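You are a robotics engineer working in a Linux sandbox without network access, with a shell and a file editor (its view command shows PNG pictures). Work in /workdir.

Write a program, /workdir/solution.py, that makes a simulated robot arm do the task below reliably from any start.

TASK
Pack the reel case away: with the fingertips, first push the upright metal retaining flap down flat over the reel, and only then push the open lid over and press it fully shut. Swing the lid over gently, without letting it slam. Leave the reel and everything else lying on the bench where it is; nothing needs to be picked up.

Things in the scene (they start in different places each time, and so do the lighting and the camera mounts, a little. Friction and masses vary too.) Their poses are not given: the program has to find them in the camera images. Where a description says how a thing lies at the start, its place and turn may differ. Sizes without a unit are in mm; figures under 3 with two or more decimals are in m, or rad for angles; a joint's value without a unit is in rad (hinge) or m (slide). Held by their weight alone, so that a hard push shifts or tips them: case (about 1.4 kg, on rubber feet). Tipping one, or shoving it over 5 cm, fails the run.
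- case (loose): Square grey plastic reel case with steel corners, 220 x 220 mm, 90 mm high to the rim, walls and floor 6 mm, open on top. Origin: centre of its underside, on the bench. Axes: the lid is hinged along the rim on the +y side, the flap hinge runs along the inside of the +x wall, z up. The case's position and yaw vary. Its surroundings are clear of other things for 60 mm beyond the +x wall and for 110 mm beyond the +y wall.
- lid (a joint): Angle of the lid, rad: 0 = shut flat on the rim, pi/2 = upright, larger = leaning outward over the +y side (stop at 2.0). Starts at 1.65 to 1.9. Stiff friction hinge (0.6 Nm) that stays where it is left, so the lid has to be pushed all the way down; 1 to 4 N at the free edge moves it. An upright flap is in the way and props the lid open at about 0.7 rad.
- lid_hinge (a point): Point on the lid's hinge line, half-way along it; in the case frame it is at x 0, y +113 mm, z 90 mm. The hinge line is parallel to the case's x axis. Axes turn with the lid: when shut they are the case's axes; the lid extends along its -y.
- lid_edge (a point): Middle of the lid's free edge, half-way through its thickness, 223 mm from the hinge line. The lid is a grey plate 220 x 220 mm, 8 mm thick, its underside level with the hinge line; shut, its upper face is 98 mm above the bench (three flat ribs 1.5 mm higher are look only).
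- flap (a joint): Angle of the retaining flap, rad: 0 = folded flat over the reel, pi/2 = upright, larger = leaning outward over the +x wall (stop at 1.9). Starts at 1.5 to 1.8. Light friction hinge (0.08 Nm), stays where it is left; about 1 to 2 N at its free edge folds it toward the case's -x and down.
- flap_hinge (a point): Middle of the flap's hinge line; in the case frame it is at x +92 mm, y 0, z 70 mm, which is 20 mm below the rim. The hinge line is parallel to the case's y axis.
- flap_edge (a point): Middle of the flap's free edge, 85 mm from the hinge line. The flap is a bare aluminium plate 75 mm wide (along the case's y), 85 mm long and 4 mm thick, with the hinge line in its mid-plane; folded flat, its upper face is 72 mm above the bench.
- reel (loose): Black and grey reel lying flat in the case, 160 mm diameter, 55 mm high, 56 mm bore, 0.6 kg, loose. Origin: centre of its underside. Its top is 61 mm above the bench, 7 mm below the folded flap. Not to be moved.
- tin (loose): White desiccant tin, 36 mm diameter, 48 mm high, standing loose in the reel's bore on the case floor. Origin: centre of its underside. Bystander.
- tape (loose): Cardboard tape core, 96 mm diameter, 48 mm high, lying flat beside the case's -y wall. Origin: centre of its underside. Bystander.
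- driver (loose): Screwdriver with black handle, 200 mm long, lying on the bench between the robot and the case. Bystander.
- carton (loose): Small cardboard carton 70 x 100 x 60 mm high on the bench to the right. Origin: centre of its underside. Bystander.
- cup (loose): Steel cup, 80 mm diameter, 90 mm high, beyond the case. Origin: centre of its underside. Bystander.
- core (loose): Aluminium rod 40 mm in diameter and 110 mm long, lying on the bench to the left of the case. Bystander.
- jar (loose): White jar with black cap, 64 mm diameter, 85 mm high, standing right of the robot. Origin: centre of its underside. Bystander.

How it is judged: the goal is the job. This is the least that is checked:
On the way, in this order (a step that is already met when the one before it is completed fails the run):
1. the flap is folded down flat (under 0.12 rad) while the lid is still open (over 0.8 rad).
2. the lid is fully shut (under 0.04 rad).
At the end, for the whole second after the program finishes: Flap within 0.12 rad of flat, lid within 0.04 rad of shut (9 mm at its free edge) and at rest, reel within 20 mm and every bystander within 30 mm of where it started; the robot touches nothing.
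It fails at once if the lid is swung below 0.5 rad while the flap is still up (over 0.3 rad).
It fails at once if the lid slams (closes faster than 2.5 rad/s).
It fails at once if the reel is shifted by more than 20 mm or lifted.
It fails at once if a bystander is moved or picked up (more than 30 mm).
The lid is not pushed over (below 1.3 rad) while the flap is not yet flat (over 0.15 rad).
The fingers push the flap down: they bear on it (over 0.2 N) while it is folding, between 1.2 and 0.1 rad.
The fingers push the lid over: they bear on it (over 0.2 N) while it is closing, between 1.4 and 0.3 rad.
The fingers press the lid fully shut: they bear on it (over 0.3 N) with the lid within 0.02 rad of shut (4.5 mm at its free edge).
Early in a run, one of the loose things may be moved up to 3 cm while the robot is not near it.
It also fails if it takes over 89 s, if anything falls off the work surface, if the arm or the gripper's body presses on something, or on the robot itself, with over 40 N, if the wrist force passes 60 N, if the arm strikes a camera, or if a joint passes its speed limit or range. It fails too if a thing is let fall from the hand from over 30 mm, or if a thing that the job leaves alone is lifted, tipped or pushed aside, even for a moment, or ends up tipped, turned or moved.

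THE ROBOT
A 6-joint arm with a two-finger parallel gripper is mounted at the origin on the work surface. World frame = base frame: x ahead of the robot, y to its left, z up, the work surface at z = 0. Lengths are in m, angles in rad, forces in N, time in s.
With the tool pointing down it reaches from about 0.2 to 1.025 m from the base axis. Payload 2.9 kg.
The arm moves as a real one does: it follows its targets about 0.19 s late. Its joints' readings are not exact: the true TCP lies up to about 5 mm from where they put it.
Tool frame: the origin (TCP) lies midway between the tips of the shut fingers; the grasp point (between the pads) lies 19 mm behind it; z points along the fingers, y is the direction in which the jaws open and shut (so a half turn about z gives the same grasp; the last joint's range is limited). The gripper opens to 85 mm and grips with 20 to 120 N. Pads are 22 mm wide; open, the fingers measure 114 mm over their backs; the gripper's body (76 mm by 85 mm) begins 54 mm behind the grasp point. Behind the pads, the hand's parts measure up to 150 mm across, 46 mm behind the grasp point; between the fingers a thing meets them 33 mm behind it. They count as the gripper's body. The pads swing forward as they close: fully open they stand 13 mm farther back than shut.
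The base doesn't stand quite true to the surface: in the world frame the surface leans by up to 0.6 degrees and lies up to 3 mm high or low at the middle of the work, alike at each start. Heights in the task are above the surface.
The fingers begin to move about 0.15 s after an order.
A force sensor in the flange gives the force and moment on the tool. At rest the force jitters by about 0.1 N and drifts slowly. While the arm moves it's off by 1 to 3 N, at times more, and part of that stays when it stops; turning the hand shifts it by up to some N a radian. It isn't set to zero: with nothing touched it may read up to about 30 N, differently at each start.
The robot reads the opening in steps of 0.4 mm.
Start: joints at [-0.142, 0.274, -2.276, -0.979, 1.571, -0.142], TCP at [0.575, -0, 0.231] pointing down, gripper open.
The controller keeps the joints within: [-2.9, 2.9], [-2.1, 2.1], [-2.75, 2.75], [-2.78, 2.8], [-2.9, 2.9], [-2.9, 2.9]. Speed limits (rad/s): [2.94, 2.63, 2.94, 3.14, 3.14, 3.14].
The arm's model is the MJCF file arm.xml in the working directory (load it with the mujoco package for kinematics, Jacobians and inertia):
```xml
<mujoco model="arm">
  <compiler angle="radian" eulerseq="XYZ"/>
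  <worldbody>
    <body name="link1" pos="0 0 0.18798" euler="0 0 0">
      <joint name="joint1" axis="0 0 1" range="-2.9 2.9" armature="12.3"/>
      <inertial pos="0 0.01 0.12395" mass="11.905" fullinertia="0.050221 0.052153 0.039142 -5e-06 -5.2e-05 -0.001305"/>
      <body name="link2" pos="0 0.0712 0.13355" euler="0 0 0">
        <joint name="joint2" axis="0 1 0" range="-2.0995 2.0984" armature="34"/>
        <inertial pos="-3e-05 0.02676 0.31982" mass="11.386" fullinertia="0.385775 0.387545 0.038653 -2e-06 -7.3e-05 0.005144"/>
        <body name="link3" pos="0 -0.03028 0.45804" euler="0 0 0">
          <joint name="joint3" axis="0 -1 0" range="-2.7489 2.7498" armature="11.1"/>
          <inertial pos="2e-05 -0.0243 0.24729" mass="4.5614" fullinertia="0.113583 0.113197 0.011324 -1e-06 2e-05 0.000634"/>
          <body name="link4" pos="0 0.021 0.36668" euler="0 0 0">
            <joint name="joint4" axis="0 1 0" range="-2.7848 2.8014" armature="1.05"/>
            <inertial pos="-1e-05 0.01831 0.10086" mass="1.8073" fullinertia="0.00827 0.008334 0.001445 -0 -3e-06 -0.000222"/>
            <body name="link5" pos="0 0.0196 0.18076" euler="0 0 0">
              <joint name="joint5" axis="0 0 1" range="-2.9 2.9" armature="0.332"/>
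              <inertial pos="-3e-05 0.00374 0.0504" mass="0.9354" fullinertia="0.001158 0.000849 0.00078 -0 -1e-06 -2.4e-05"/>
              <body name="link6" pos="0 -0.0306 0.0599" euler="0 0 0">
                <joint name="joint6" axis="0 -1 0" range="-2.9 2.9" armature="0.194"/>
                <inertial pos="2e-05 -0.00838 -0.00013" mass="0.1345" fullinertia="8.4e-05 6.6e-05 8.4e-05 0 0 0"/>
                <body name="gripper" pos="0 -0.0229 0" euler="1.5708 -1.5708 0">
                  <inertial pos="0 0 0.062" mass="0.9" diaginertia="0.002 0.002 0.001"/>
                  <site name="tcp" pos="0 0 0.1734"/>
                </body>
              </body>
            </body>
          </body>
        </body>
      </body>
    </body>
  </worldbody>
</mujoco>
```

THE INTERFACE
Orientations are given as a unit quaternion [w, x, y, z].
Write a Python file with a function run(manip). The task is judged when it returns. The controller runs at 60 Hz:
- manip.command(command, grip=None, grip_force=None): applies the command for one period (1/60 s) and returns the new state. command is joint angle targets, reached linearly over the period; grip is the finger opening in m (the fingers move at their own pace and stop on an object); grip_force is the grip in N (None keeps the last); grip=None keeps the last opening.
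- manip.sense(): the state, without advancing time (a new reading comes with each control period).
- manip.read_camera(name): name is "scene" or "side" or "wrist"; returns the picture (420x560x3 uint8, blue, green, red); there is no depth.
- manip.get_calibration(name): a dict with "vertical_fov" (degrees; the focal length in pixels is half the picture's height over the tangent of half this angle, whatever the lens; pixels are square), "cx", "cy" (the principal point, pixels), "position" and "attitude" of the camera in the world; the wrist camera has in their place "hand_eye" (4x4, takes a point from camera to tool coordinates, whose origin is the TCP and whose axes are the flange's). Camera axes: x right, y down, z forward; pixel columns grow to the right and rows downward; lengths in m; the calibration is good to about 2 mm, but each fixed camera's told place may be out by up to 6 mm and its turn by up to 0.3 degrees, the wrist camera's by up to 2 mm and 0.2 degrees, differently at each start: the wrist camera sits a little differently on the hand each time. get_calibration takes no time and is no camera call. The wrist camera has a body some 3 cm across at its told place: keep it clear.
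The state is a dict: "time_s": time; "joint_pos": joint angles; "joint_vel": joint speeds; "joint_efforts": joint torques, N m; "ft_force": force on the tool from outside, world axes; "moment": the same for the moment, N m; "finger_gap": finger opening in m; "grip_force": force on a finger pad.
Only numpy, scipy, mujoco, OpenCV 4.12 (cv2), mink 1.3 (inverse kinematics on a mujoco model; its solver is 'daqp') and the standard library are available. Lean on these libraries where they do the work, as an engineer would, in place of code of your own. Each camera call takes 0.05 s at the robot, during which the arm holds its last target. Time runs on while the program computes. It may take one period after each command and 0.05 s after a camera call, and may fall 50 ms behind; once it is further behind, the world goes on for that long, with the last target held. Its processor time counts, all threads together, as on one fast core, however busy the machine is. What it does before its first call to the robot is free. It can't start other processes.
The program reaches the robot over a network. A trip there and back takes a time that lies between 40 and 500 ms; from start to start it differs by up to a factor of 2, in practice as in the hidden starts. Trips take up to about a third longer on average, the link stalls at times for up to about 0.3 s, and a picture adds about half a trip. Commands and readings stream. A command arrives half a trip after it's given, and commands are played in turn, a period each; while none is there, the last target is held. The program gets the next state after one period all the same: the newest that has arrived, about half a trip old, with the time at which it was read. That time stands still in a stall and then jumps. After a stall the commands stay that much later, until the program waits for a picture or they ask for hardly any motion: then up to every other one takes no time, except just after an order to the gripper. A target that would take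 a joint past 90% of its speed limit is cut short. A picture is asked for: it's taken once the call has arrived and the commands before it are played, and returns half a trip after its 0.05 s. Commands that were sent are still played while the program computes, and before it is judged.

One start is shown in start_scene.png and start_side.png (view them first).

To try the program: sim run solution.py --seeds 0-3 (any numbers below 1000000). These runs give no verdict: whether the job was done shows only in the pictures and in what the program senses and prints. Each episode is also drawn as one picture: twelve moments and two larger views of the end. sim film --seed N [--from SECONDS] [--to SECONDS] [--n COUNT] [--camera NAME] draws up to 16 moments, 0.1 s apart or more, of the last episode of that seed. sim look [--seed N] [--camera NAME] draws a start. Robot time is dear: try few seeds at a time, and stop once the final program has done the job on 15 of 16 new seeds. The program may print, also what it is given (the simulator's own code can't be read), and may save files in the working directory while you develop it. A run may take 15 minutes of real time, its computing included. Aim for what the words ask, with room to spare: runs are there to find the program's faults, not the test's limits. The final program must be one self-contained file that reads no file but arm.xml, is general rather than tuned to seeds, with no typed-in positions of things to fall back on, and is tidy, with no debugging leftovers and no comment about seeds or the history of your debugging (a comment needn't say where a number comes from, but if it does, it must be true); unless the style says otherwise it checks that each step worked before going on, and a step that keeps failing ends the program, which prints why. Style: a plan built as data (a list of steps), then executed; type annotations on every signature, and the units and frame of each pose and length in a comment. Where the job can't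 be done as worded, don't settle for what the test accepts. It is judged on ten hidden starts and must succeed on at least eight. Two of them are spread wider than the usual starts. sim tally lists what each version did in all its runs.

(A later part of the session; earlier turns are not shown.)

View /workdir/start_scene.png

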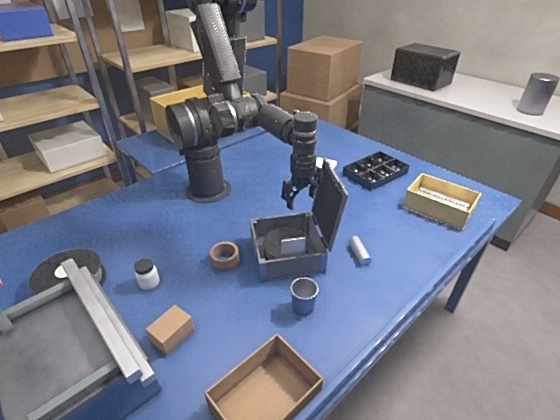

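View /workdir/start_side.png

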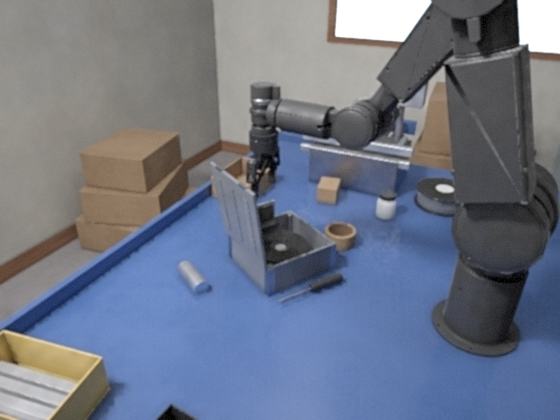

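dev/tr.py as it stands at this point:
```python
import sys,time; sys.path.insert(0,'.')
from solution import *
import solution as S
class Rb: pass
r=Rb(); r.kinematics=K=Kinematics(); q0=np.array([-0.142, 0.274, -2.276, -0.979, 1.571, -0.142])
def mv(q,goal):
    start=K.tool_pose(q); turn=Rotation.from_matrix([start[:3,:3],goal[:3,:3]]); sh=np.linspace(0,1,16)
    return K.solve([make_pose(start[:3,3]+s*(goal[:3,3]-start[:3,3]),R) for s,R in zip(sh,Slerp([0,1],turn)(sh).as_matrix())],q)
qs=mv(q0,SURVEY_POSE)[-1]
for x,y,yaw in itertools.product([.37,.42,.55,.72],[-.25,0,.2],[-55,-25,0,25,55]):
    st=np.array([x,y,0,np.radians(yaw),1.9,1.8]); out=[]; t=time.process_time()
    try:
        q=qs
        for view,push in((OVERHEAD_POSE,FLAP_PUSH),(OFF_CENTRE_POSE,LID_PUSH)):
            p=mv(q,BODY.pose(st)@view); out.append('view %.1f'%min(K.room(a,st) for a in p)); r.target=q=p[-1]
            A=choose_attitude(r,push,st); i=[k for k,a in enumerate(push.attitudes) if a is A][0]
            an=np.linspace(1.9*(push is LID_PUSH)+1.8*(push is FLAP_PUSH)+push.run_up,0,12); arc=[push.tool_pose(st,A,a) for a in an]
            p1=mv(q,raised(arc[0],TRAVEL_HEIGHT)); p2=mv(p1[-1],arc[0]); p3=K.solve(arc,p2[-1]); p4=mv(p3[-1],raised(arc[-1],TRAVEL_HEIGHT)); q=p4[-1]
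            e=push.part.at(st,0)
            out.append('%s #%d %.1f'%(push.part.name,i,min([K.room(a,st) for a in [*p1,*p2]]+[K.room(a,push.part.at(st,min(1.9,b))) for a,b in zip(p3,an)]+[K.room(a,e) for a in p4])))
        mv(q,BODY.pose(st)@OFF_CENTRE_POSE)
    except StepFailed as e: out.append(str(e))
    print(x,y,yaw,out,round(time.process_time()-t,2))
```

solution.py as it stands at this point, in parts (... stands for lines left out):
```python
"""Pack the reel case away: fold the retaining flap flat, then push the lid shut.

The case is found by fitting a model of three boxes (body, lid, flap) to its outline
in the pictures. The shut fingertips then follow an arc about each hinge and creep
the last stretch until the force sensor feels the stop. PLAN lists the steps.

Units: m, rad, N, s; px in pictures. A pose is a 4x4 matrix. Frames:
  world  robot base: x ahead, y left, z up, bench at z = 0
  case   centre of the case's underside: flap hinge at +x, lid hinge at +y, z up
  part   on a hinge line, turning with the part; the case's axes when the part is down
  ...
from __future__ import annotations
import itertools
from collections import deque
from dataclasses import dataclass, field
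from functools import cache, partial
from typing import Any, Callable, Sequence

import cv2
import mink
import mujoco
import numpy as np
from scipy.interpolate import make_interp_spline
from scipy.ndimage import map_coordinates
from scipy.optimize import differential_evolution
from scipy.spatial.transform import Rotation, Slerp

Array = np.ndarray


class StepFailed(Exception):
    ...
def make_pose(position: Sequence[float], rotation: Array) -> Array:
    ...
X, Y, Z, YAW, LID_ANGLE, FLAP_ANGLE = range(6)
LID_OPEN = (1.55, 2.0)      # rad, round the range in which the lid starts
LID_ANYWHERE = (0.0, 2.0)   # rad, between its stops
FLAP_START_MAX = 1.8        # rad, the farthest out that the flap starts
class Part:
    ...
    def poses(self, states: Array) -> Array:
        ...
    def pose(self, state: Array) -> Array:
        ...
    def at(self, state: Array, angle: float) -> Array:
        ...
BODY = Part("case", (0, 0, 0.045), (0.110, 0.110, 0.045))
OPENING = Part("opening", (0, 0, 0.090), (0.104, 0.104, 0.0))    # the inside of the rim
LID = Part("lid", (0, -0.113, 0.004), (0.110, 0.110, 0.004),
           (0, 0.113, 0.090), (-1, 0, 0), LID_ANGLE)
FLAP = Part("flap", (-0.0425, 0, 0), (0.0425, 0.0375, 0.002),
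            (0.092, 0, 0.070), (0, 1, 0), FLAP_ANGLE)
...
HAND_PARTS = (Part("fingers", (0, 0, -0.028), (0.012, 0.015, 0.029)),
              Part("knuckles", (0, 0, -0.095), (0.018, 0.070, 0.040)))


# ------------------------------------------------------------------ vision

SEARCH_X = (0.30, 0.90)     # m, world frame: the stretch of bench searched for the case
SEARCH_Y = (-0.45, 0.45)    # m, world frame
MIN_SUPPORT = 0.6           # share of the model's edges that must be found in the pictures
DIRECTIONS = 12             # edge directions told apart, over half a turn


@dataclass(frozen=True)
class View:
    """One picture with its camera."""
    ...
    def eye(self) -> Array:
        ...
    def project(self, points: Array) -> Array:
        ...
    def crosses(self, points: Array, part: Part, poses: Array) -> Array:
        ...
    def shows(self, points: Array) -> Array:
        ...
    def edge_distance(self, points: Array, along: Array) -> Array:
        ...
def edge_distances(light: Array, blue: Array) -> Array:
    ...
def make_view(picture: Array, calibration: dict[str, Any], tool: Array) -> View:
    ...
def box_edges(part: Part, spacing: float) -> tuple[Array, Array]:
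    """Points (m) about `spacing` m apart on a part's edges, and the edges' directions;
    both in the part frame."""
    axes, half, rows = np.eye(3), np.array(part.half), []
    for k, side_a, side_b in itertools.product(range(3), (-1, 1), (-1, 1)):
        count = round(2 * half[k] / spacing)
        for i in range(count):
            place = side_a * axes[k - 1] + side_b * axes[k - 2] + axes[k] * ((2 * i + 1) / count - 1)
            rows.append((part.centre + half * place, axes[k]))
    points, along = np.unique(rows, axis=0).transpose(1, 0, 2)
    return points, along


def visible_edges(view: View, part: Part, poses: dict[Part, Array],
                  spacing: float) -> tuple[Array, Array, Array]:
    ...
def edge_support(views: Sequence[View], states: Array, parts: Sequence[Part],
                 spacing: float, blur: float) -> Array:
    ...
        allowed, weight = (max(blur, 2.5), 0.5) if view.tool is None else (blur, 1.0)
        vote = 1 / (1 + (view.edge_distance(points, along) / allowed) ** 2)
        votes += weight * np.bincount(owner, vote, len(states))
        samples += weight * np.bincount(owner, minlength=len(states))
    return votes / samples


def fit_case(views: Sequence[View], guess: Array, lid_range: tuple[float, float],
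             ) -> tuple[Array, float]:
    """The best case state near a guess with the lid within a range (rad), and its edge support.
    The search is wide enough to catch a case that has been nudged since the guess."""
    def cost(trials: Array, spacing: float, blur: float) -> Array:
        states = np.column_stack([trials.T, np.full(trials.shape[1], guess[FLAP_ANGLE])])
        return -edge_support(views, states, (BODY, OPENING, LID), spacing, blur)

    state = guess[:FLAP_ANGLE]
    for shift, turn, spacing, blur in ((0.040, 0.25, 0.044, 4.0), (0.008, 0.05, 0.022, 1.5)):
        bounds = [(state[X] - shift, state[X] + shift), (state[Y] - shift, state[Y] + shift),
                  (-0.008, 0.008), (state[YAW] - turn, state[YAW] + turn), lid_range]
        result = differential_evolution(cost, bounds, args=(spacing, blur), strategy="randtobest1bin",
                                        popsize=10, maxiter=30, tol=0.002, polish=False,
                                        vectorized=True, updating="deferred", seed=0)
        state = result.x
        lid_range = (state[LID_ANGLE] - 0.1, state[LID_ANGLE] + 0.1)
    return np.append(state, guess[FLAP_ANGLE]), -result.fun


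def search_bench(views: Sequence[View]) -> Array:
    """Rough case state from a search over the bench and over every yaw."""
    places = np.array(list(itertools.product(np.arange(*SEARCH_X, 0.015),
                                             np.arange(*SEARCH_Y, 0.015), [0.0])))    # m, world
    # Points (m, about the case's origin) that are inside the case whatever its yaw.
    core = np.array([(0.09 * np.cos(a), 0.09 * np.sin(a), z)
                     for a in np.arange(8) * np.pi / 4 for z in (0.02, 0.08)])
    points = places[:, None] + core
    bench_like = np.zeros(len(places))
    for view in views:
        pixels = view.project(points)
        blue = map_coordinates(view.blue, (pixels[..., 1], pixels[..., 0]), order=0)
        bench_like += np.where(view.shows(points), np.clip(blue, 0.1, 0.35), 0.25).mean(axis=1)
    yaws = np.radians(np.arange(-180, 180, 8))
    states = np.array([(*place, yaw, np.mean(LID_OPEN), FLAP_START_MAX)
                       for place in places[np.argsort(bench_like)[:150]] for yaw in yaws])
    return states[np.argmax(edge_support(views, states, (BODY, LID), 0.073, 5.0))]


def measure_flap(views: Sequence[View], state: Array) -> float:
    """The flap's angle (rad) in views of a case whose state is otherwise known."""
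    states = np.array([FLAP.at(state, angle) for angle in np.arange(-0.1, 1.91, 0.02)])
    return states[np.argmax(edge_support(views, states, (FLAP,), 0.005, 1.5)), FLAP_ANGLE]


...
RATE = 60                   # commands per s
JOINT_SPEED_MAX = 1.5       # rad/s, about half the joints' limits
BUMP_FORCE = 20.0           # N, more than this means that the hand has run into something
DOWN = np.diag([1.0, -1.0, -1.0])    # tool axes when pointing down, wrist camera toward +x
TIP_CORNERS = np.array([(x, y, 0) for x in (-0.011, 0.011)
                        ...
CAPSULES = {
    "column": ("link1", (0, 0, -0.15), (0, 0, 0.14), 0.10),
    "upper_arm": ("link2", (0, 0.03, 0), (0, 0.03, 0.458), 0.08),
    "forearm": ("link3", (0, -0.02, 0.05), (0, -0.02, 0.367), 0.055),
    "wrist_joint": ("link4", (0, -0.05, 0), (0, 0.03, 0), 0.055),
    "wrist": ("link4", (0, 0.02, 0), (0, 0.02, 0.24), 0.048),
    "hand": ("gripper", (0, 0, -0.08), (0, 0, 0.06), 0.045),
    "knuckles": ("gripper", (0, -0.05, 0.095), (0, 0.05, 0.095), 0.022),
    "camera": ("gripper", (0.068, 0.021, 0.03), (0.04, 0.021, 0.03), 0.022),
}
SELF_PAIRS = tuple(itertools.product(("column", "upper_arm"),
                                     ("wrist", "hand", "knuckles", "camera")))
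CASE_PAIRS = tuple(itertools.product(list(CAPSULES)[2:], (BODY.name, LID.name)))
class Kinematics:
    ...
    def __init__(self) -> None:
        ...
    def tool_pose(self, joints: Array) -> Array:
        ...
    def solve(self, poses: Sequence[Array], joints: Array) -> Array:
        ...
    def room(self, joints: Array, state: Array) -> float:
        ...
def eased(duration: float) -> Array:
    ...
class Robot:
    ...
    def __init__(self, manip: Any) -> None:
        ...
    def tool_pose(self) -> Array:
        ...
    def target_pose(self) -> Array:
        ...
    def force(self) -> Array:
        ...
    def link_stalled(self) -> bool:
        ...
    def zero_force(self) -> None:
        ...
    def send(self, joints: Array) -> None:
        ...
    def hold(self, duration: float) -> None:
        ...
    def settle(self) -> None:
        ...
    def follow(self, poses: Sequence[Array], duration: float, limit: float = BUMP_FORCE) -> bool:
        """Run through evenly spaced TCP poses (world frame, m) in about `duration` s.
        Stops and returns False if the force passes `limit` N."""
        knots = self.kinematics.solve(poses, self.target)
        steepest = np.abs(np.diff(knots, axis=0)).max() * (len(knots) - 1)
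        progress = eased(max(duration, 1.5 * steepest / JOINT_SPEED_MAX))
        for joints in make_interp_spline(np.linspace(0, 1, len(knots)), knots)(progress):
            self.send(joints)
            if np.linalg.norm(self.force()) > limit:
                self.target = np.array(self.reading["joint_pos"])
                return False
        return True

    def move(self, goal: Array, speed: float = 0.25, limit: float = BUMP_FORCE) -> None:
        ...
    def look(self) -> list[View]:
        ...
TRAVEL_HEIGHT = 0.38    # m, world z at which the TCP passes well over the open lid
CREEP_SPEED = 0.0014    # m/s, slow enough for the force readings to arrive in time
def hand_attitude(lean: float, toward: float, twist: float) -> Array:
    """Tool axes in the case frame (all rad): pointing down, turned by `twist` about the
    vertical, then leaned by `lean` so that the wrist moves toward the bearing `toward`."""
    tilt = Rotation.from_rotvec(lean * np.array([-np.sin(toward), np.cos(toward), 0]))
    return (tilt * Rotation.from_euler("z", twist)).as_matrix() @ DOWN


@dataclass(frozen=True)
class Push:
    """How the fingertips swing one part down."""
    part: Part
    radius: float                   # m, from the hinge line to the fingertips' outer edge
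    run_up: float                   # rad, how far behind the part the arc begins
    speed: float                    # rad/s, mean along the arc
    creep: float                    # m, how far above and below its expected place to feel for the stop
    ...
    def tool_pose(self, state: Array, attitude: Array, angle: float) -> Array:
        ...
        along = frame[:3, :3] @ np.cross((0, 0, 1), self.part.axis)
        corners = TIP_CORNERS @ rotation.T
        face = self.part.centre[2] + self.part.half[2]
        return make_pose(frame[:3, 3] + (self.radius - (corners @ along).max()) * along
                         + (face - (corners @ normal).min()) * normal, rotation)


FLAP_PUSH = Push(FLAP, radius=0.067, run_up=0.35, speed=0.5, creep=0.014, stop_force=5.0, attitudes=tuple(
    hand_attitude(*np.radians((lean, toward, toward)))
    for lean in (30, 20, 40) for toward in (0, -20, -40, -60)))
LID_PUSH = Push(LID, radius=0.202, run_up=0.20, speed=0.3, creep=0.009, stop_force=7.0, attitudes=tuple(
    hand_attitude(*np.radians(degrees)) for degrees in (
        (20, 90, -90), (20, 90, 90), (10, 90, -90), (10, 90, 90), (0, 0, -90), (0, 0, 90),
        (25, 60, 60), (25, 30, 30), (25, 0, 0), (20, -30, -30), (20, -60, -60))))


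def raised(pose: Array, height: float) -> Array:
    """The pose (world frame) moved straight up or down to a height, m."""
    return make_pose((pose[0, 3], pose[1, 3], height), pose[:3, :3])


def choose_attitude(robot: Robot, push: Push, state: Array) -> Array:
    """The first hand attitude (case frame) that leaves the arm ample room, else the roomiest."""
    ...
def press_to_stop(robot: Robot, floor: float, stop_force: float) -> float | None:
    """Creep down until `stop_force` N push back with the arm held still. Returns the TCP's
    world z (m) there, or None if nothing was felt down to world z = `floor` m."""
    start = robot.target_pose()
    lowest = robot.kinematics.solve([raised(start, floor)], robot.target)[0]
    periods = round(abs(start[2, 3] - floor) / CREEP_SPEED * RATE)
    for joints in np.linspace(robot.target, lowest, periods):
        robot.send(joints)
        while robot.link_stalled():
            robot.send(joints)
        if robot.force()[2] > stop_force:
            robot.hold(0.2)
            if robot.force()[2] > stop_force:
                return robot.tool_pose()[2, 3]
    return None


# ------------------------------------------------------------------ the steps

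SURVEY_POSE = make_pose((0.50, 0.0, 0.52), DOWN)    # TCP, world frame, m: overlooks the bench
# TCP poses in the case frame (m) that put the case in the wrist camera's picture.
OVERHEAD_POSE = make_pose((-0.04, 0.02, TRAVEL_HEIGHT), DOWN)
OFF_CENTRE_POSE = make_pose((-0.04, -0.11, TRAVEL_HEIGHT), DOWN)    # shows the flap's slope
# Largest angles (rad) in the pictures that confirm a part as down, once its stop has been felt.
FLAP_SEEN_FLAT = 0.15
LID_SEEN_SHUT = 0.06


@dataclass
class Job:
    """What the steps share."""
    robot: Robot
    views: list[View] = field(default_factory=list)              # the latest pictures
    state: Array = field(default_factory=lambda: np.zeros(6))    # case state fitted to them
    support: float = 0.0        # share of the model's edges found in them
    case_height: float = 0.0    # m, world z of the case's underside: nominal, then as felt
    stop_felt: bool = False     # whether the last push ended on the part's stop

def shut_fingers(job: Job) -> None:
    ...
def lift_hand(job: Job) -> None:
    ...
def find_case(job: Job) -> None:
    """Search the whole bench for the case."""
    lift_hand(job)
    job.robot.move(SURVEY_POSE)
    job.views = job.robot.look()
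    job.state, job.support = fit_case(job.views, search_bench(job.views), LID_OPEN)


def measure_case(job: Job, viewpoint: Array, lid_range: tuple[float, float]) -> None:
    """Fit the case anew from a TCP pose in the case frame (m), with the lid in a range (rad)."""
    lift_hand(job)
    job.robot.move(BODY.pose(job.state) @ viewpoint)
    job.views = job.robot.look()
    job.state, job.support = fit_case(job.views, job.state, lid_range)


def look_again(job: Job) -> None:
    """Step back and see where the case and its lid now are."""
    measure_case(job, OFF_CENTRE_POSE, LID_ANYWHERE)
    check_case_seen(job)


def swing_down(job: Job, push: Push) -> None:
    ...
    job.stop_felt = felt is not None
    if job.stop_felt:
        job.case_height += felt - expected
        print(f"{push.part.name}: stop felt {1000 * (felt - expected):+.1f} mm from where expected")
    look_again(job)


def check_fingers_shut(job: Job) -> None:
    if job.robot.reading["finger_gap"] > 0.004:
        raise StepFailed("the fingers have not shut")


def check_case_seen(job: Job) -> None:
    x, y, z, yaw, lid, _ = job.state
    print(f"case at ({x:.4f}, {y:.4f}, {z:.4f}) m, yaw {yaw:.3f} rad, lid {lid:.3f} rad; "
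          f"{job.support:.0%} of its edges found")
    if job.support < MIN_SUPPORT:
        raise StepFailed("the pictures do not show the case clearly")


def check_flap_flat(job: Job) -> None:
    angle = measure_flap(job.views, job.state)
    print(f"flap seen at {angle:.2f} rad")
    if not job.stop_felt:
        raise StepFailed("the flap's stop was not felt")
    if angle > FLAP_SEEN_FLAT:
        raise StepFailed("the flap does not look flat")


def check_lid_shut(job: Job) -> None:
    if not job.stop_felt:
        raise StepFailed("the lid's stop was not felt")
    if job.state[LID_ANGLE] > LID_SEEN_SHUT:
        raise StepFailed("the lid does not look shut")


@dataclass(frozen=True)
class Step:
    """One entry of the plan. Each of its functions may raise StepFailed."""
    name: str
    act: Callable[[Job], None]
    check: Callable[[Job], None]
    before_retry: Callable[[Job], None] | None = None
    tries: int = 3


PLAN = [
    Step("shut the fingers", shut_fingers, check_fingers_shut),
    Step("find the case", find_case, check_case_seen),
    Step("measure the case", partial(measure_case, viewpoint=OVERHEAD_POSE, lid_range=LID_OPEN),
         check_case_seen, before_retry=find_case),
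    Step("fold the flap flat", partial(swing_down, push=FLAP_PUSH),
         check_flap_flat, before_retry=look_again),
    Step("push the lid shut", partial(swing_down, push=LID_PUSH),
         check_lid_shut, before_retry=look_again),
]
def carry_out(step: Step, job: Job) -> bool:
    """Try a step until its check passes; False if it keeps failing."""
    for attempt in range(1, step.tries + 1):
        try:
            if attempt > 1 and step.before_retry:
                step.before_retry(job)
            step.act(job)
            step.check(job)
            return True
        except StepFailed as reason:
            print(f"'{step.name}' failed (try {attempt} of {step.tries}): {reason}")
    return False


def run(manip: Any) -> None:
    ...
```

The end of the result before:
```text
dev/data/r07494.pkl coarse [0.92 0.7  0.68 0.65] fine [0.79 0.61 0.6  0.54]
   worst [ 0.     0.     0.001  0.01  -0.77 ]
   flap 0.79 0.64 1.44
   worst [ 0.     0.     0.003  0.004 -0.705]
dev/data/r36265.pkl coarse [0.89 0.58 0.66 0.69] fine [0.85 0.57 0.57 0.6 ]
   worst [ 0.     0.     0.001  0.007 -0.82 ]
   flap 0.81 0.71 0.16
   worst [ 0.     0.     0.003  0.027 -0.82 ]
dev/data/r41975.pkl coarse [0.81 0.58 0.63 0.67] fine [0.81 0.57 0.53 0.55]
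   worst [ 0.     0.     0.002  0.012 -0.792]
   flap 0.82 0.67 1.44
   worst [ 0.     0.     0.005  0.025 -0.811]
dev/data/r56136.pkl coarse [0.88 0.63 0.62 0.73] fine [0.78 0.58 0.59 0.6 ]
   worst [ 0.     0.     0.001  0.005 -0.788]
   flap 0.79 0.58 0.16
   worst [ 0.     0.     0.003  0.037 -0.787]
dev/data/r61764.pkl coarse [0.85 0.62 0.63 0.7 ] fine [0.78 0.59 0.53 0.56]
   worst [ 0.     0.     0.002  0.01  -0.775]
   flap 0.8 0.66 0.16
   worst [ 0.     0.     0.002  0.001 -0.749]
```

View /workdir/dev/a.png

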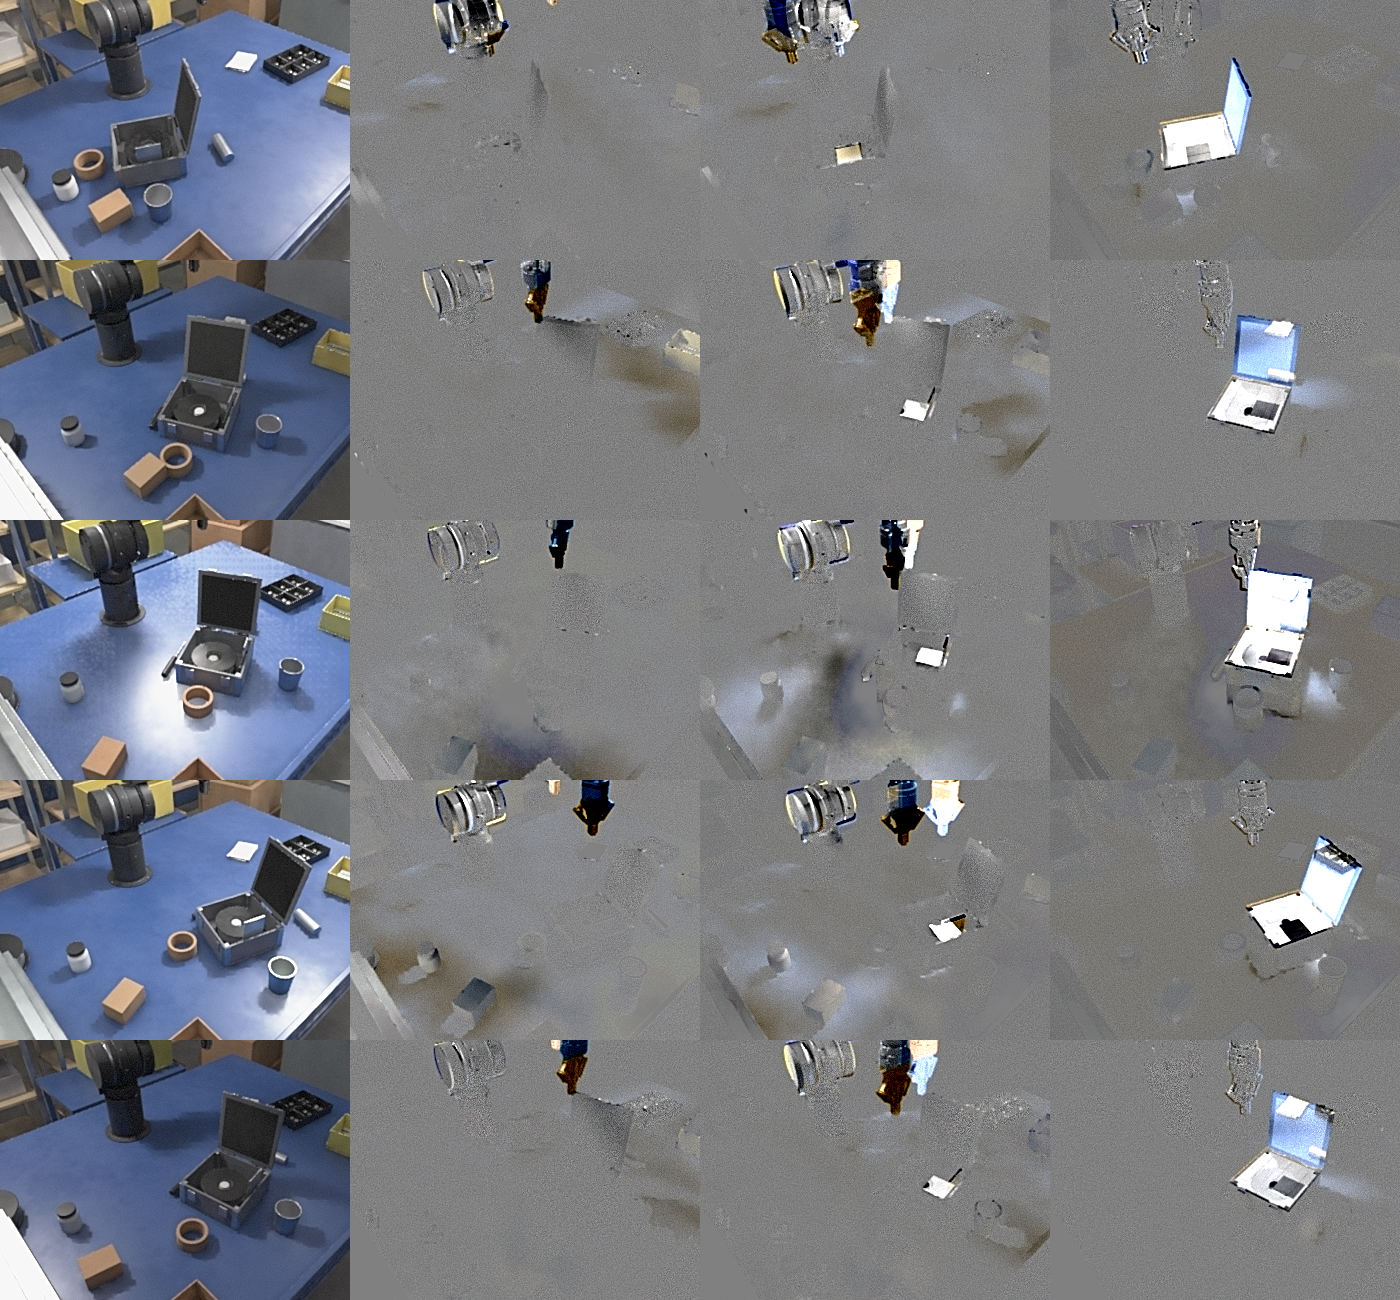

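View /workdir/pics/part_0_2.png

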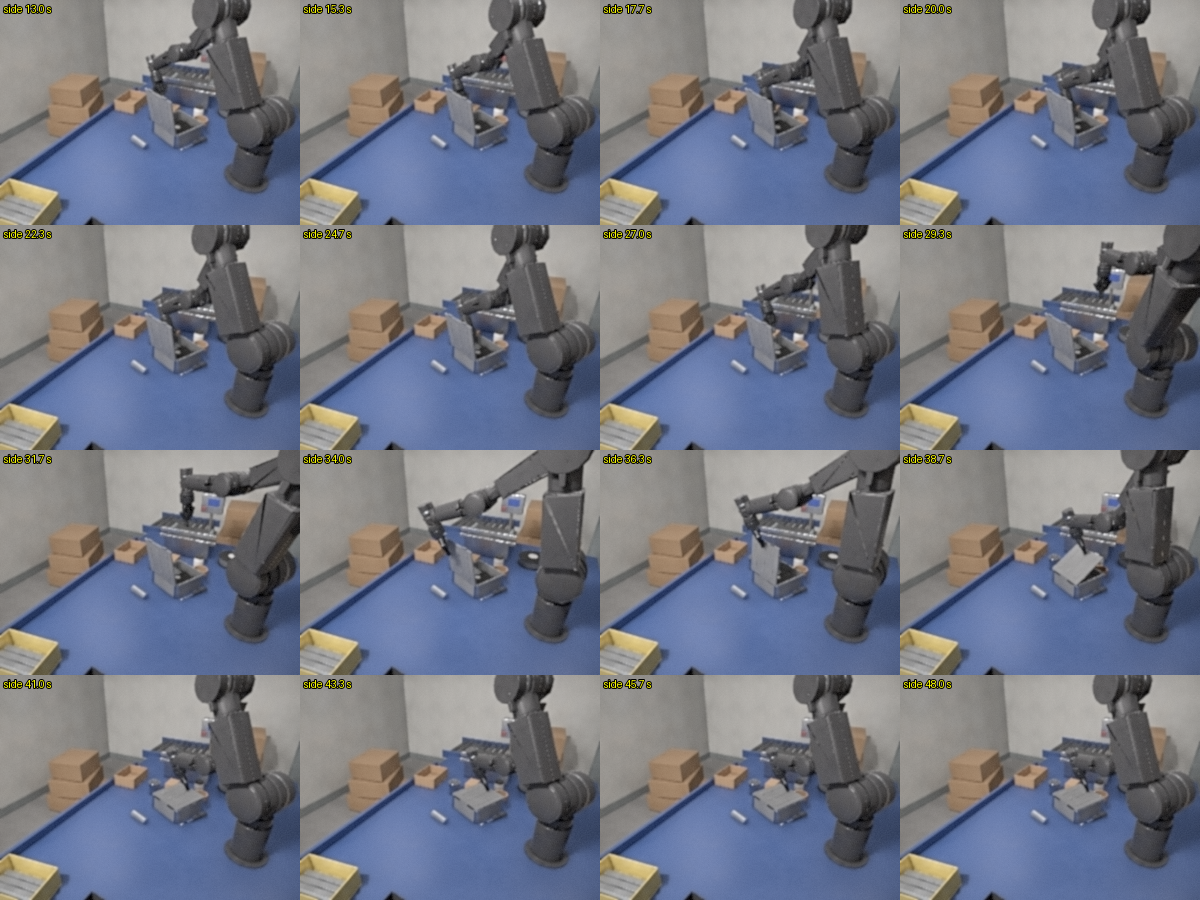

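```bash
cd /workdir; python - <<'E'
s=open('solution.py').read()
def rep(a,b):
    global s
    assert s.count(a)==1,(a,s.count(a)); s=s.replace(a,b)
rep("import differential_evolution","import brentq, differential_evolution")
rep("a model of three boxes (body, lid, flap) to its outline\nin the pictures.","a model of three boxes (body, lid, flap) to the edges\nin the pictures.")
rep("MIN_SUPPORT = 0.6  ","MIN_SUPPORT = 0.63 ")
rep("""        result = differential_evolution(cost, bounds, args=(spacing, blur), strategy="randtobest1bin",
                                        popsize=10, maxiter=30, tol=0.002, polish=False,
                                        vectorized=True, updating="deferred", seed=0)
""","""        result = differential_evolution(
            cost, bounds, args=(spacing, blur), strategy="randtobest1bin", popsize=10, maxiter=30,
            tol=0.002, polish=False, vectorized=True, updating="deferred",
            rng=np.random.default_rng(0))
""")
rep("""    for shift, turn, spacing, blur in ((0.040""","""    height_range = (-0.008, 0.008)    # m, world z of the case's underside
    # A wide pass, then a fine one: reach in m and rad, sample spacing in m, blur in px.
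    for shift, turn, spacing, blur in ((0.040""")
rep("                  (-0.008, 0.008), (state[YAW]","                  height_range, (state[YAW]")
rep("""def fit_case(views: Sequence[View], guess: Array, lid_range: tuple[float, float],
             ) -> tuple[Array, float]:""","""def fit_case(views: Sequence[View], guess: Array,
             lid_range: tuple[float, float]) -> tuple[Array, float]:""")
rep("""            place = side_a * axes[k - 1] + side_b * axes[k - 2] + axes[k] * ((2 * i + 1) / count - 1)
""","""            share = (2 * i + 1) / count - 1
            place = side_a * axes[k - 1] + side_b * axes[k - 2] + share * axes[k]
""")
rep("""    return states[np.argmax(edge_support(views, states, (BODY, LID), 0.073, 5.0))]""",
"""    return states[np.argmax(edge_support(views, states, (BODY, LID), spacing=0.073, blur=5.0))]""")
rep("""    return states[np.argmax(edge_support(views, states, (FLAP,), 0.005, 1.5)), FLAP_ANGLE]""",
"""    support = edge_support(views, states, (FLAP,), spacing=0.005, blur=1.5)
    return states[np.argmax(support), FLAP_ANGLE]""")
rep("        Stops and returns False if the force passes `limit` N.","        Backs up and returns False if the force passes `limit` N.")
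rep("""        for joints in make_interp_spline(np.linspace(0, 1, len(knots)), knots)(progress):
            self.send(joints)
            if np.linalg.norm(self.force()) > limit:
                self.target = np.array(self.reading["joint_pos"])
                return False
""","""        path = make_interp_spline(np.linspace(0, 1, len(knots)), knots)(progress)
        for sent, joints in enumerate(path):
            self.send(joints)
            if np.linalg.norm(self.force()) > limit:
                for earlier in path[:sent][::-1][:RATE]:
                    self.send(earlier)
                return False
""")
rep("    creep: float                    # m, how far above and below its expected place to feel for the stop","    creep: float                    # m, stretch above and below the expected stop that is felt out")
rep("""FLAP_PUSH = Push(FLAP, radius=0.067, run_up=0.35, speed=0.5, creep=0.014, stop_force=5.0, attitudes=tuple(
    hand_attitude(*np.radians((lean, toward, toward)))
    for lean in (30, 20, 40) for toward in (0, -20, -40, -60)))
LID_PUSH = Push(LID, radius=0.202, run_up=0.20, speed=0.3, creep=0.009, stop_force=7.0, attitudes=tuple(
    hand_attitude(*np.radians(degrees)) for degrees in (
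        (20, 90, -90), (20, 90, 90), (10, 90, -90), (10, 90, 90), (0, 0, -90), (0, 0, 90),
        (25, 60, 60), (25, 30, 30), (25, 0, 0), (20, -30, -30), (20, -60, -60))))
""","""FLAP_PUSH = Push(
    FLAP, radius=0.067, run_up=0.35, speed=0.5, creep=0.014, stop_force=5.0,
    attitudes=tuple(hand_attitude(*np.radians((lean, toward, toward)))
                    for lean in (30, 20, 40) for toward in (0, -20, -40, -60)))
LID_PUSH = Push(
    LID, radius=0.202, run_up=0.20, speed=0.3, creep=0.008, stop_force=7.0,
    attitudes=tuple(hand_attitude(*np.radians(degrees)) for degrees in (
        (20, 90, -90), (20, 90, 90), (10, 90, -90), (10, 90, 90), (0, 0, -90), (0, 0, 90),
        (25, 60, 60), (25, 30, 30), (25, 0, 0), (20, -30, -30), (20, -60, -60))))
""")
rep("""SURVEY_POSE = make_pose((0.50, 0.0, 0.52), DOWN)    # TCP, world frame, m: overlooks the bench
# TCP poses in the case frame (m) that put the case in the wrist camera's picture.
OVERHEAD_POSE = make_pose((-0.04, 0.02, TRAVEL_HEIGHT), DOWN)
OFF_CENTRE_POSE = make_pose((-0.04, -0.11, TRAVEL_HEIGHT), DOWN)    # shows the flap's slope
""","""# TCP poses (world frame, m) that overlook the bench; each search takes the next one.
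SURVEY_POSES = tuple(make_pose((0.50, y, 0.52), DOWN) for y in (0.0, -0.18, 0.18))
# TCP pose (case frame, m) from which the wrist camera sees the whole rim and the flap's slope.
INSPECT_POSE = make_pose((-0.04, -0.11, TRAVEL_HEIGHT), DOWN)
LAST_RETRY = 63.0    # s, a retry begun later would not end within the time allowed
""")
rep("""    case_height: float = 0.0    # m, world z of the case's underside: nominal, then as felt
    stop_felt: bool = False     # whether the last push ended on the part's stop
""","""    searches: int = 0           # searches of the whole bench so far
    # For each part whose stop was felt, the world z (m) of the case's underside that this implies.
    felt: dict[Part, float] = field(default_factory=dict)
""")
rep("""    job.robot.move(SURVEY_POSE)
""","""    job.robot.move(SURVEY_POSES[job.searches % len(SURVEY_POSES)])
    job.searches += 1
""")
a=s.index("def measure_case"); b=s.index("def check_fingers_shut")
s=s[:a]+'''def measure_case(job: Job, lid_range: tuple[float, float]) -> None:
    """Fit the case anew from close above it, with the lid within a range (rad)."""
    lift_hand(job)
    job.robot.move(BODY.pose(job.state) @ INSPECT_POSE)
    job.views = job.robot.look()
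    job.state, job.support = fit_case(job.views, job.state, lid_range)


def look_again(job: Job) -> None:
    """Step back and see where the case and its lid now are."""
    measure_case(job, LID_ANYWHERE)
    check_case_seen(job)


def swing_down(job: Job, push: Push) -> None:
    """Come down behind a part, swing it along its arc, press it on its stop and look at it."""
    robot, state = job.robot, job.state.copy()
    job.felt.pop(push.part, None)
    state[Z] = job.felt.get(FLAP, 0.0)    # the height felt at the flap, else the nominal one
    pose_at = partial(push.tool_pose, state, choose_attitude(robot, push, state))
    expected = pose_at(0.0)[2, 3]         # m, world z of the TCP at the stop
    first = state[push.part.index] + push.run_up
    last = brentq(lambda angle: pose_at(angle)[2, 3] - expected - push.creep, 0.0, 1.0)
    arc = [pose_at(angle) for angle in np.linspace(first, last, 60)]

    robot.move(raised(arc[0], TRAVEL_HEIGHT))
    robot.move(arc[0], speed=0.10)
    robot.settle()
    robot.zero_force()
    if not robot.follow(arc, max(1.0, (first - last) / push.speed)):
        raise StepFailed(f"the {push.part.name} jammed on its way down")
    robot.settle()
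    height = press_to_stop(robot, expected - push.creep, push.stop_force)
    if height is not None:
        job.felt[push.part] = state[Z] + height - expected
        print(f"{push.part.name}'s stop felt {1000 * (height - expected):+.1f} mm from expected")
    look_again(job)


'''+s[b:]
rep("""    last = brentq(lambda angle: pose_at(angle)[2, 3] - expected - push.creep, 0.0, 1.0)
""","""    last = brentq(above_creep, 0.0, 1.0)
""")
rep("""    first = state[push.part.index] + push.run_up
""","""
    def above_creep(angle: float) -> float:
        \"\"\"TCP height (m) at an angle (rad) over the height at which the creep begins.\"\"\"
        return pose_at(angle)[2, 3] - expected - push.creep

    first = state[push.part.index] + push.run_up
""")
rep("""    x, y, z, yaw, lid, _ = job.state
    print(f"case at ({x:.4f}, {y:.4f}, {z:.4f}) m,""","""    x, y, _, yaw, lid, _ = job.state
    print(f"case at ({x:.3f}, {y:.3f}) m,""")
rep("""    if not job.stop_felt:
        raise StepFailed("the flap's""","""    if FLAP not in job.felt:
        raise StepFailed("the flap's""")
rep("""    if not job.stop_felt:
        raise StepFailed("the lid's""","""    if LID not in job.felt:
        raise StepFailed("the lid's""")
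rep("partial(measure_case, viewpoint=OVERHEAD_POSE, lid_range=LID_OPEN)","partial(measure_case, lid_range=LID_OPEN)")
rep("""{step.tries}): {reason}")
""","""{step.tries}): {reason}")
        if job.robot.reading["time_s"] > LAST_RETRY:
            print("there is no time for another try")
            break
""")
open('solution.py','w').write(s)
E
awk 'length>100' solution.py
sed -i 's/OFF_CENTRE_POSE/INSPECT_POSE/g;s/OVERHEAD_POSE/INSPECT_POSE/;s/SURVEY_POSE)/SURVEY_POSES[0])/;s/\[.37,.42,.55,.72\],\[-.25,0,.2\],\[-55,-25,0,25,55\]/[.38,.44,.5,.68],[-.27,-.1,.17],[-48,-20,20,48]/' dev/tr.py; python dev/tr.py | grep -v "lid #[0-3] 1.0"
mk(){ (cat solution.py; echo "import dataclasses as _d; PLAN[3]=_d.replace(PLAN[3],act=partial(swing_down,push=_d.replace(FLAP_PUSH,attitudes=(FLAP_PUSH.attitudes[$1],)))); PLAN[4]=_d.replace(PLAN[4],act=partial(swing_down,push=_d.replace(LID_PUSH,attitudes=(LID_PUSH.attitudes[$2],))))"; cat dev/wrap.py) > dev/run.py; }
mk 3 7; sim run dev/run.py --seeds 20; cp dev/data/r36265.pkl dev/att7.pkl; mk 2 4;  sim run dev/run.py --seeds 13
```

```text
0.38 -0.27 -48 ['view 1.0', 'flap #0 1.0', 'view 1.0', 'lid #6 1.0'] 0.1
0.38 -0.27 -20 ['view 1.0', 'flap #0 1.0', 'view 1.0', 'lid #6 1.0'] 0.1
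0.38 -0.27 20 ['view 1.0', 'flap #1 1.0', 'view 1.0', 'lid #7 0.2'] 0.11
0.38 -0.27 48 ['view 1.0', 'flap #2 1.0', 'view 1.0', 'the arm has no room to push the lid'] 0.09
0.38 -0.1 -48 ['view 1.0', 'flap #0 1.0', 'view 1.0', 'lid #6 0.4'] 0.12
0.38 -0.1 -20 ['view 1.0', 'flap #0 1.0', 'view 1.0', 'lid #6 0.2'] 0.13
0.38 -0.1 20 ['view 1.0', 'flap #0 1.0', 'view 1.0', 'lid #7 0.2'] 0.12
0.38 -0.1 48 ['view 1.0', 'flap #1 1.0', 'view 1.0', 'lid #7 0.0'] 0.12
0.38 0.17 -48 ['view 1.0', 'flap #0 1.0', 'view 1.0', 'lid #6 0.7'] 0.12
0.38 0.17 -20 ['view 1.0', 'flap #0 1.0', 'view 1.0', 'lid #6 0.8'] 0.12
0.38 0.17 20 ['view 1.0', 'flap #0 1.0', 'view 1.0', 'lid #6 0.5'] 0.12
0.38 0.17 48 ['view 1.0', 'flap #0 1.0', 'view 1.0', 'lid #6 0.4'] 0.12
0.44 -0.27 20 ['view 1.0', 'flap #1 1.0', 'view 1.0', 'lid #7 0.2'] 0.12
0.44 -0.27 48 ['view 1.0', 'flap #2 1.0', 'view 1.0', 'the arm has no room to push the lid'] 0.1
0.44 -0.1 -48 ['view 1.0', 'flap #0 1.0', 'view 1.0', 'lid #6 1.0'] 0.1
0.44 -0.1 -20 ['view 1.0', 'flap #0 1.0', 'view 1.0', 'lid #6 1.0'] 0.1
0.44 -0.1 20 ['view 1.0', 'flap #0 1.0', 'view 1.0', 'lid #6 0.7'] 0.12
0.44 -0.1 48 ['view 1.0', 'flap #1 1.0', 'view 1.0', 'lid #7 0.2'] 0.12
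0.44 0.17 -48 ['view 1.0', 'flap #0 1.0', 'view 1.0', 'lid #6 1.0'] 0.1
0.44 0.17 -20 ['view 1.0', 'flap #0 1.0', 'view 1.0', 'lid #6 1.0'] 0.1
0.44 0.17 20 ['view 1.0', 'flap #0 1.0', 'view 1.0', 'lid #6 1.0'] 0.1
0.44 0.17 48 ['view 1.0', 'flap #0 1.0', 'view 1.0', 'lid #6 1.0'] 0.1
0.5 -0.27 20 ['view 1.0', 'flap #1 1.0', 'view 1.0', 'lid #6 0.8'] 0.12
0.5 -0.27 48 ['view 1.0', 'flap #2 1.0', 'view 1.0', 'lid #4 0.0'] 0.11
0.5 -0.1 20 ['view 1.0', 'flap #0 1.0', 'view 1.0', 'lid #6 1.0'] 0.09
0.5 -0.1 48 ['view 1.0', 'flap #1 1.0', 'view 1.0', 'lid #7 0.2'] 0.11
seed 20: ran (56.94 s, 3.61 s of it while the program computed)
  peaks (forces smoothed over 0.04 s; joint_speed as a share of its limit): {'wrist_N': 21.46, 'joint_speed': 0.42}
  printed:
    case at (0.561, -0.044) m, yaw 0.459 rad, lid 1.902 rad; 85% of its edges found
    case at (0.559, -0.045) m, yaw 0.458 rad, lid 1.921 rad; 82% of its edges found
    flap's stop felt +4.1 mm from expected
    case at (0.559, -0.045) m, yaw 0.456 rad, lid 1.913 rad; 82% of its edges found
    flap seen at 0.00 rad
    lid's stop felt +1.8 mm from expected
    case at (0.559, -0.044) m, yaw 0.457 rad, lid 0.017 rad; 83% of its edges found
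    done: the flap is flat and the lid is shut
    dev/data/r36265.pkl
seed 20 drawn, picture: /workdir/pics/film_9_20.png
1 run
seed 13: ran (54.4 s, 3.69 s of it while the program computed)
  peaks (forces smoothed over 0.04 s; joint_speed as a share of its limit): {'wrist_N': 24.75, 'joint_speed': 0.45}
  printed:
    case at (0.599, 0.060) m, yaw -0.290 rad, lid 1.840 rad; 79% of its edges found
    case at (0.597, 0.061) m, yaw -0.290 rad, lid 1.845 rad; 77% of its edges found
    flap's stop felt +3.8 mm from expected
    case at (0.598, 0.060) m, yaw -0.289 rad, lid 1.845 rad; 79% of its edges found
    flap seen at -0.02 rad
    lid's stop felt +2.9 mm from expected
    case at (0.598, 0.061) m, yaw -0.293 rad, lid 0.020 rad; 78% of its edges found
    done: the flap is flat and the lid is shut
    dev/data/r56136.pkl
seed 13 drawn, picture: /workdir/pics/film_10_13.png
1 run
```

```bash
cd /workdir; cat > dev/tl.py <<'E'
import sys; sys.path.insert(0,'.')
from solution import *
K=Kinematics(); q0=K.solve([SURVEY_POSES[0]],np.array([-0.142, 0.274, -2.276, -0.979, 1.571, -0.142]))[0]
def detail(q,st):
    K.room(q,st); d=K.configuration.data
    o={a+'-'+b:mujoco.mj_geomDistance(K.model,d,K.model.geom(a).id,K.model.geom(b).id,.1,None)/.02 for a,b in SELF_PAIRS+CASE_PAIRS}
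    for j in range(6): o['j%d'%(j+1)]=np.abs(K.model.jnt_range[j]-q[j]).min()/.2
    k=min(o,key=o.get); return o[k],k
for x,y,yaw in [(.42,-.2,33),(.42,0,33),(.42,-.05,-30),(.38,-.1,-20),(.38,-.1,48),(.44,-.27,48),(.38,-.27,48)]:
    st=np.array([x,y,0,np.radians(yaw),1.9,1.8]); an=np.linspace(2.1,0,8); q=K.solve([BODY.pose(st)@INSPECT_POSE],q0)[0]; R=[]
    for off in (0,.03,.08):
      R=[]
      for lean,tow,tw in itertools.product((0,10,20,30,40),range(-90,91,30),(-90,-60,-30,0,30,60,90)):
        if lean==0 and tow: continue
        A=hand_attitude(*np.radians((lean,tow,tw))); arc=[LID_PUSH.tool_pose(st,A,a) for a in an]
        for p in arc: p[:3,3]+=off*BODY.pose(st)[:3,0]
        try: P=K.solve(arc,q)
        except StepFailed: continue
        r=min((*detail(p,LID.at(st,min(a,1.9))),round(a,1)) for p,a in zip(P,an)); R.append((round(r[0],2),r[1],float(r[2]),(lean,tow,tw)))
      R.sort(reverse=True); print(x,y,yaw,off,[(float(r[0]),*r[1:]) for r in R[:3]])
E
python dev/tl.py
```

```text
0.42 -0.2 33 0 [(0.88, 'knuckles-lid', 0.0, (40, 30, -30)), (0.75, 'j3', 2.1, (20, 0, -60)), (0.55, 'j3', 2.1, (30, 30, -30))]
0.42 -0.2 33 0.03 [(0.88, 'knuckles-lid', 0.0, (40, 30, -30)), (0.85, 'knuckles-lid', 2.1, (20, 0, -60)), (0.84, 'j3', 2.1, (30, 30, -30))]
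0.42 -0.2 33 0.08 [(1.28, 'knuckles-lid', 1.8, (30, 30, -60)), (1.21, 'knuckles-lid', 1.8, (40, 30, -60)), (1.2, 'knuckles-lid', 1.8, (30, 30, 90))]
0.42 0 33 0 [(1.2, 'knuckles-lid', 1.8, (30, 30, -60)), (1.07, 'knuckles-lid', 2.1, (30, 30, -30)), (0.94, 'j3', 0.0, (20, 30, -60))]
0.42 0 33 0.03 [(1.3, 'j3', 0.0, (20, 30, -60)), (1.2, 'knuckles-lid', 1.8, (30, 30, -60)), (1.07, 'knuckles-lid', 2.1, (30, 30, -30))]
0.42 0 33 0.08 [(1.41, 'j3', 0.3, (40, 60, 90)), (1.41, 'j3', 0.3, (40, 60, 60)), (1.41, 'j3', 0.3, (40, 60, -60))]
0.42 -0.05 -30 0 [(1.27, 'knuckles-lid', 1.8, (40, 60, 30)), (1.2, 'knuckles-lid', 1.8, (30, 30, -60)), (1.16, 'knuckles-lid', 1.8, (40, 60, 90))]
0.42 -0.05 -30 0.03 [(1.43, 'j3', 0.0, (30, 60, -60)), (1.4, 'j3', 0.0, (30, 60, 0)), (1.27, 'knuckles-lid', 1.8, (40, 60, 30))]
0.42 -0.05 -30 0.08 [(1.81, 'knuckles-lid', 1.8, (30, 60, -60)), (1.58, 'knuckles-lid', 1.8, (40, 60, 90)), (1.58, 'knuckles-lid', 1.8, (40, 60, -90))]
0.38 -0.1 -20 0 [(1.2, 'knuckles-lid', 1.8, (30, 30, -60)), (1.07, 'knuckles-lid', 2.1, (30, 30, -30)), (0.89, 'j3', 0.0, (40, 60, 90))]
0.38 -0.1 -20 0.03 [(1.27, 'knuckles-lid', 1.8, (40, 60, 30)), (1.2, 'knuckles-lid', 1.8, (30, 30, -60)), (1.16, 'knuckles-lid', 1.8, (40, 60, 90))]
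0.38 -0.1 -20 0.08 [(1.58, 'knuckles-lid', 1.8, (40, 60, 90)), (1.58, 'knuckles-lid', 1.8, (40, 60, -90)), (1.53, 'j3', 0.0, (30, 60, 90))]
0.38 -0.1 48 0 [(0.52, 'knuckles-lid', 1.8, (30, 0, -60)), (0.33, 'j3', 2.1, (20, 0, -30)), (0.33, 'j3', 2.1, (20, 0, -60))]
0.38 -0.1 48 0.03 [(0.64, 'j3', 0.6, (40, 30, -30)), (0.52, 'knuckles-lid', 1.8, (30, 0, -60)), (0.52, 'knuckles-lid', 0.0, (40, 30, -60))]
0.38 -0.1 48 0.08 [(1.21, 'knuckles-lid', 1.8, (40, 30, -60)), (1.15, 'knuckles-lid', 1.8, (40, 30, 90)), (1.15, 'knuckles-lid', 1.8, (40, 30, -90))]
0.44 -0.27 48 0 [(0.4, 'j3', 2.1, (10, -90, -90)), (0.35, 'j3', 2.1, (10, -60, -90)), (0.32, 'knuckles-lid', 2.1, (20, -30, -60))]
0.44 -0.27 48 0.03 [(0.52, 'knuckles-lid', 1.8, (30, 0, -60)), (0.46, 'j3', 2.1, (10, -90, -90)), (0.44, 'j3', 2.1, (10, -60, -90))]
0.44 -0.27 48 0.08 [(0.83, 'knuckles-lid', 1.8, (30, 0, -90)), (0.74, 'knuckles-lid', 1.8, (40, 0, 60)), (0.73, 'knuckles-lid', 1.8, (40, 0, 90))]
0.38 -0.27 48 0 [(0.22, 'j3', 2.1, (20, -30, -60)), (0.17, 'j3', 2.1, (10, -90, -90)), (0.15, 'knuckles-lid', 2.1, (10, -90, 0))]
0.38 -0.27 48 0.03 [(0.32, 'knuckles-lid', 2.1, (20, -30, -60)), (0.19, 'j3', 2.1, (10, -90, -90)), (0.15, 'knuckles-lid', 2.1, (10, -90, 0))]
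0.38 -0.27 48 0.08 [(0.74, 'knuckles-lid', 1.8, (40, 0, 60)), (0.73, 'knuckles-lid', 1.8, (40, 0, 90)), (0.73, 'knuckles-lid', 1.8, (40, 0, -90))]
```

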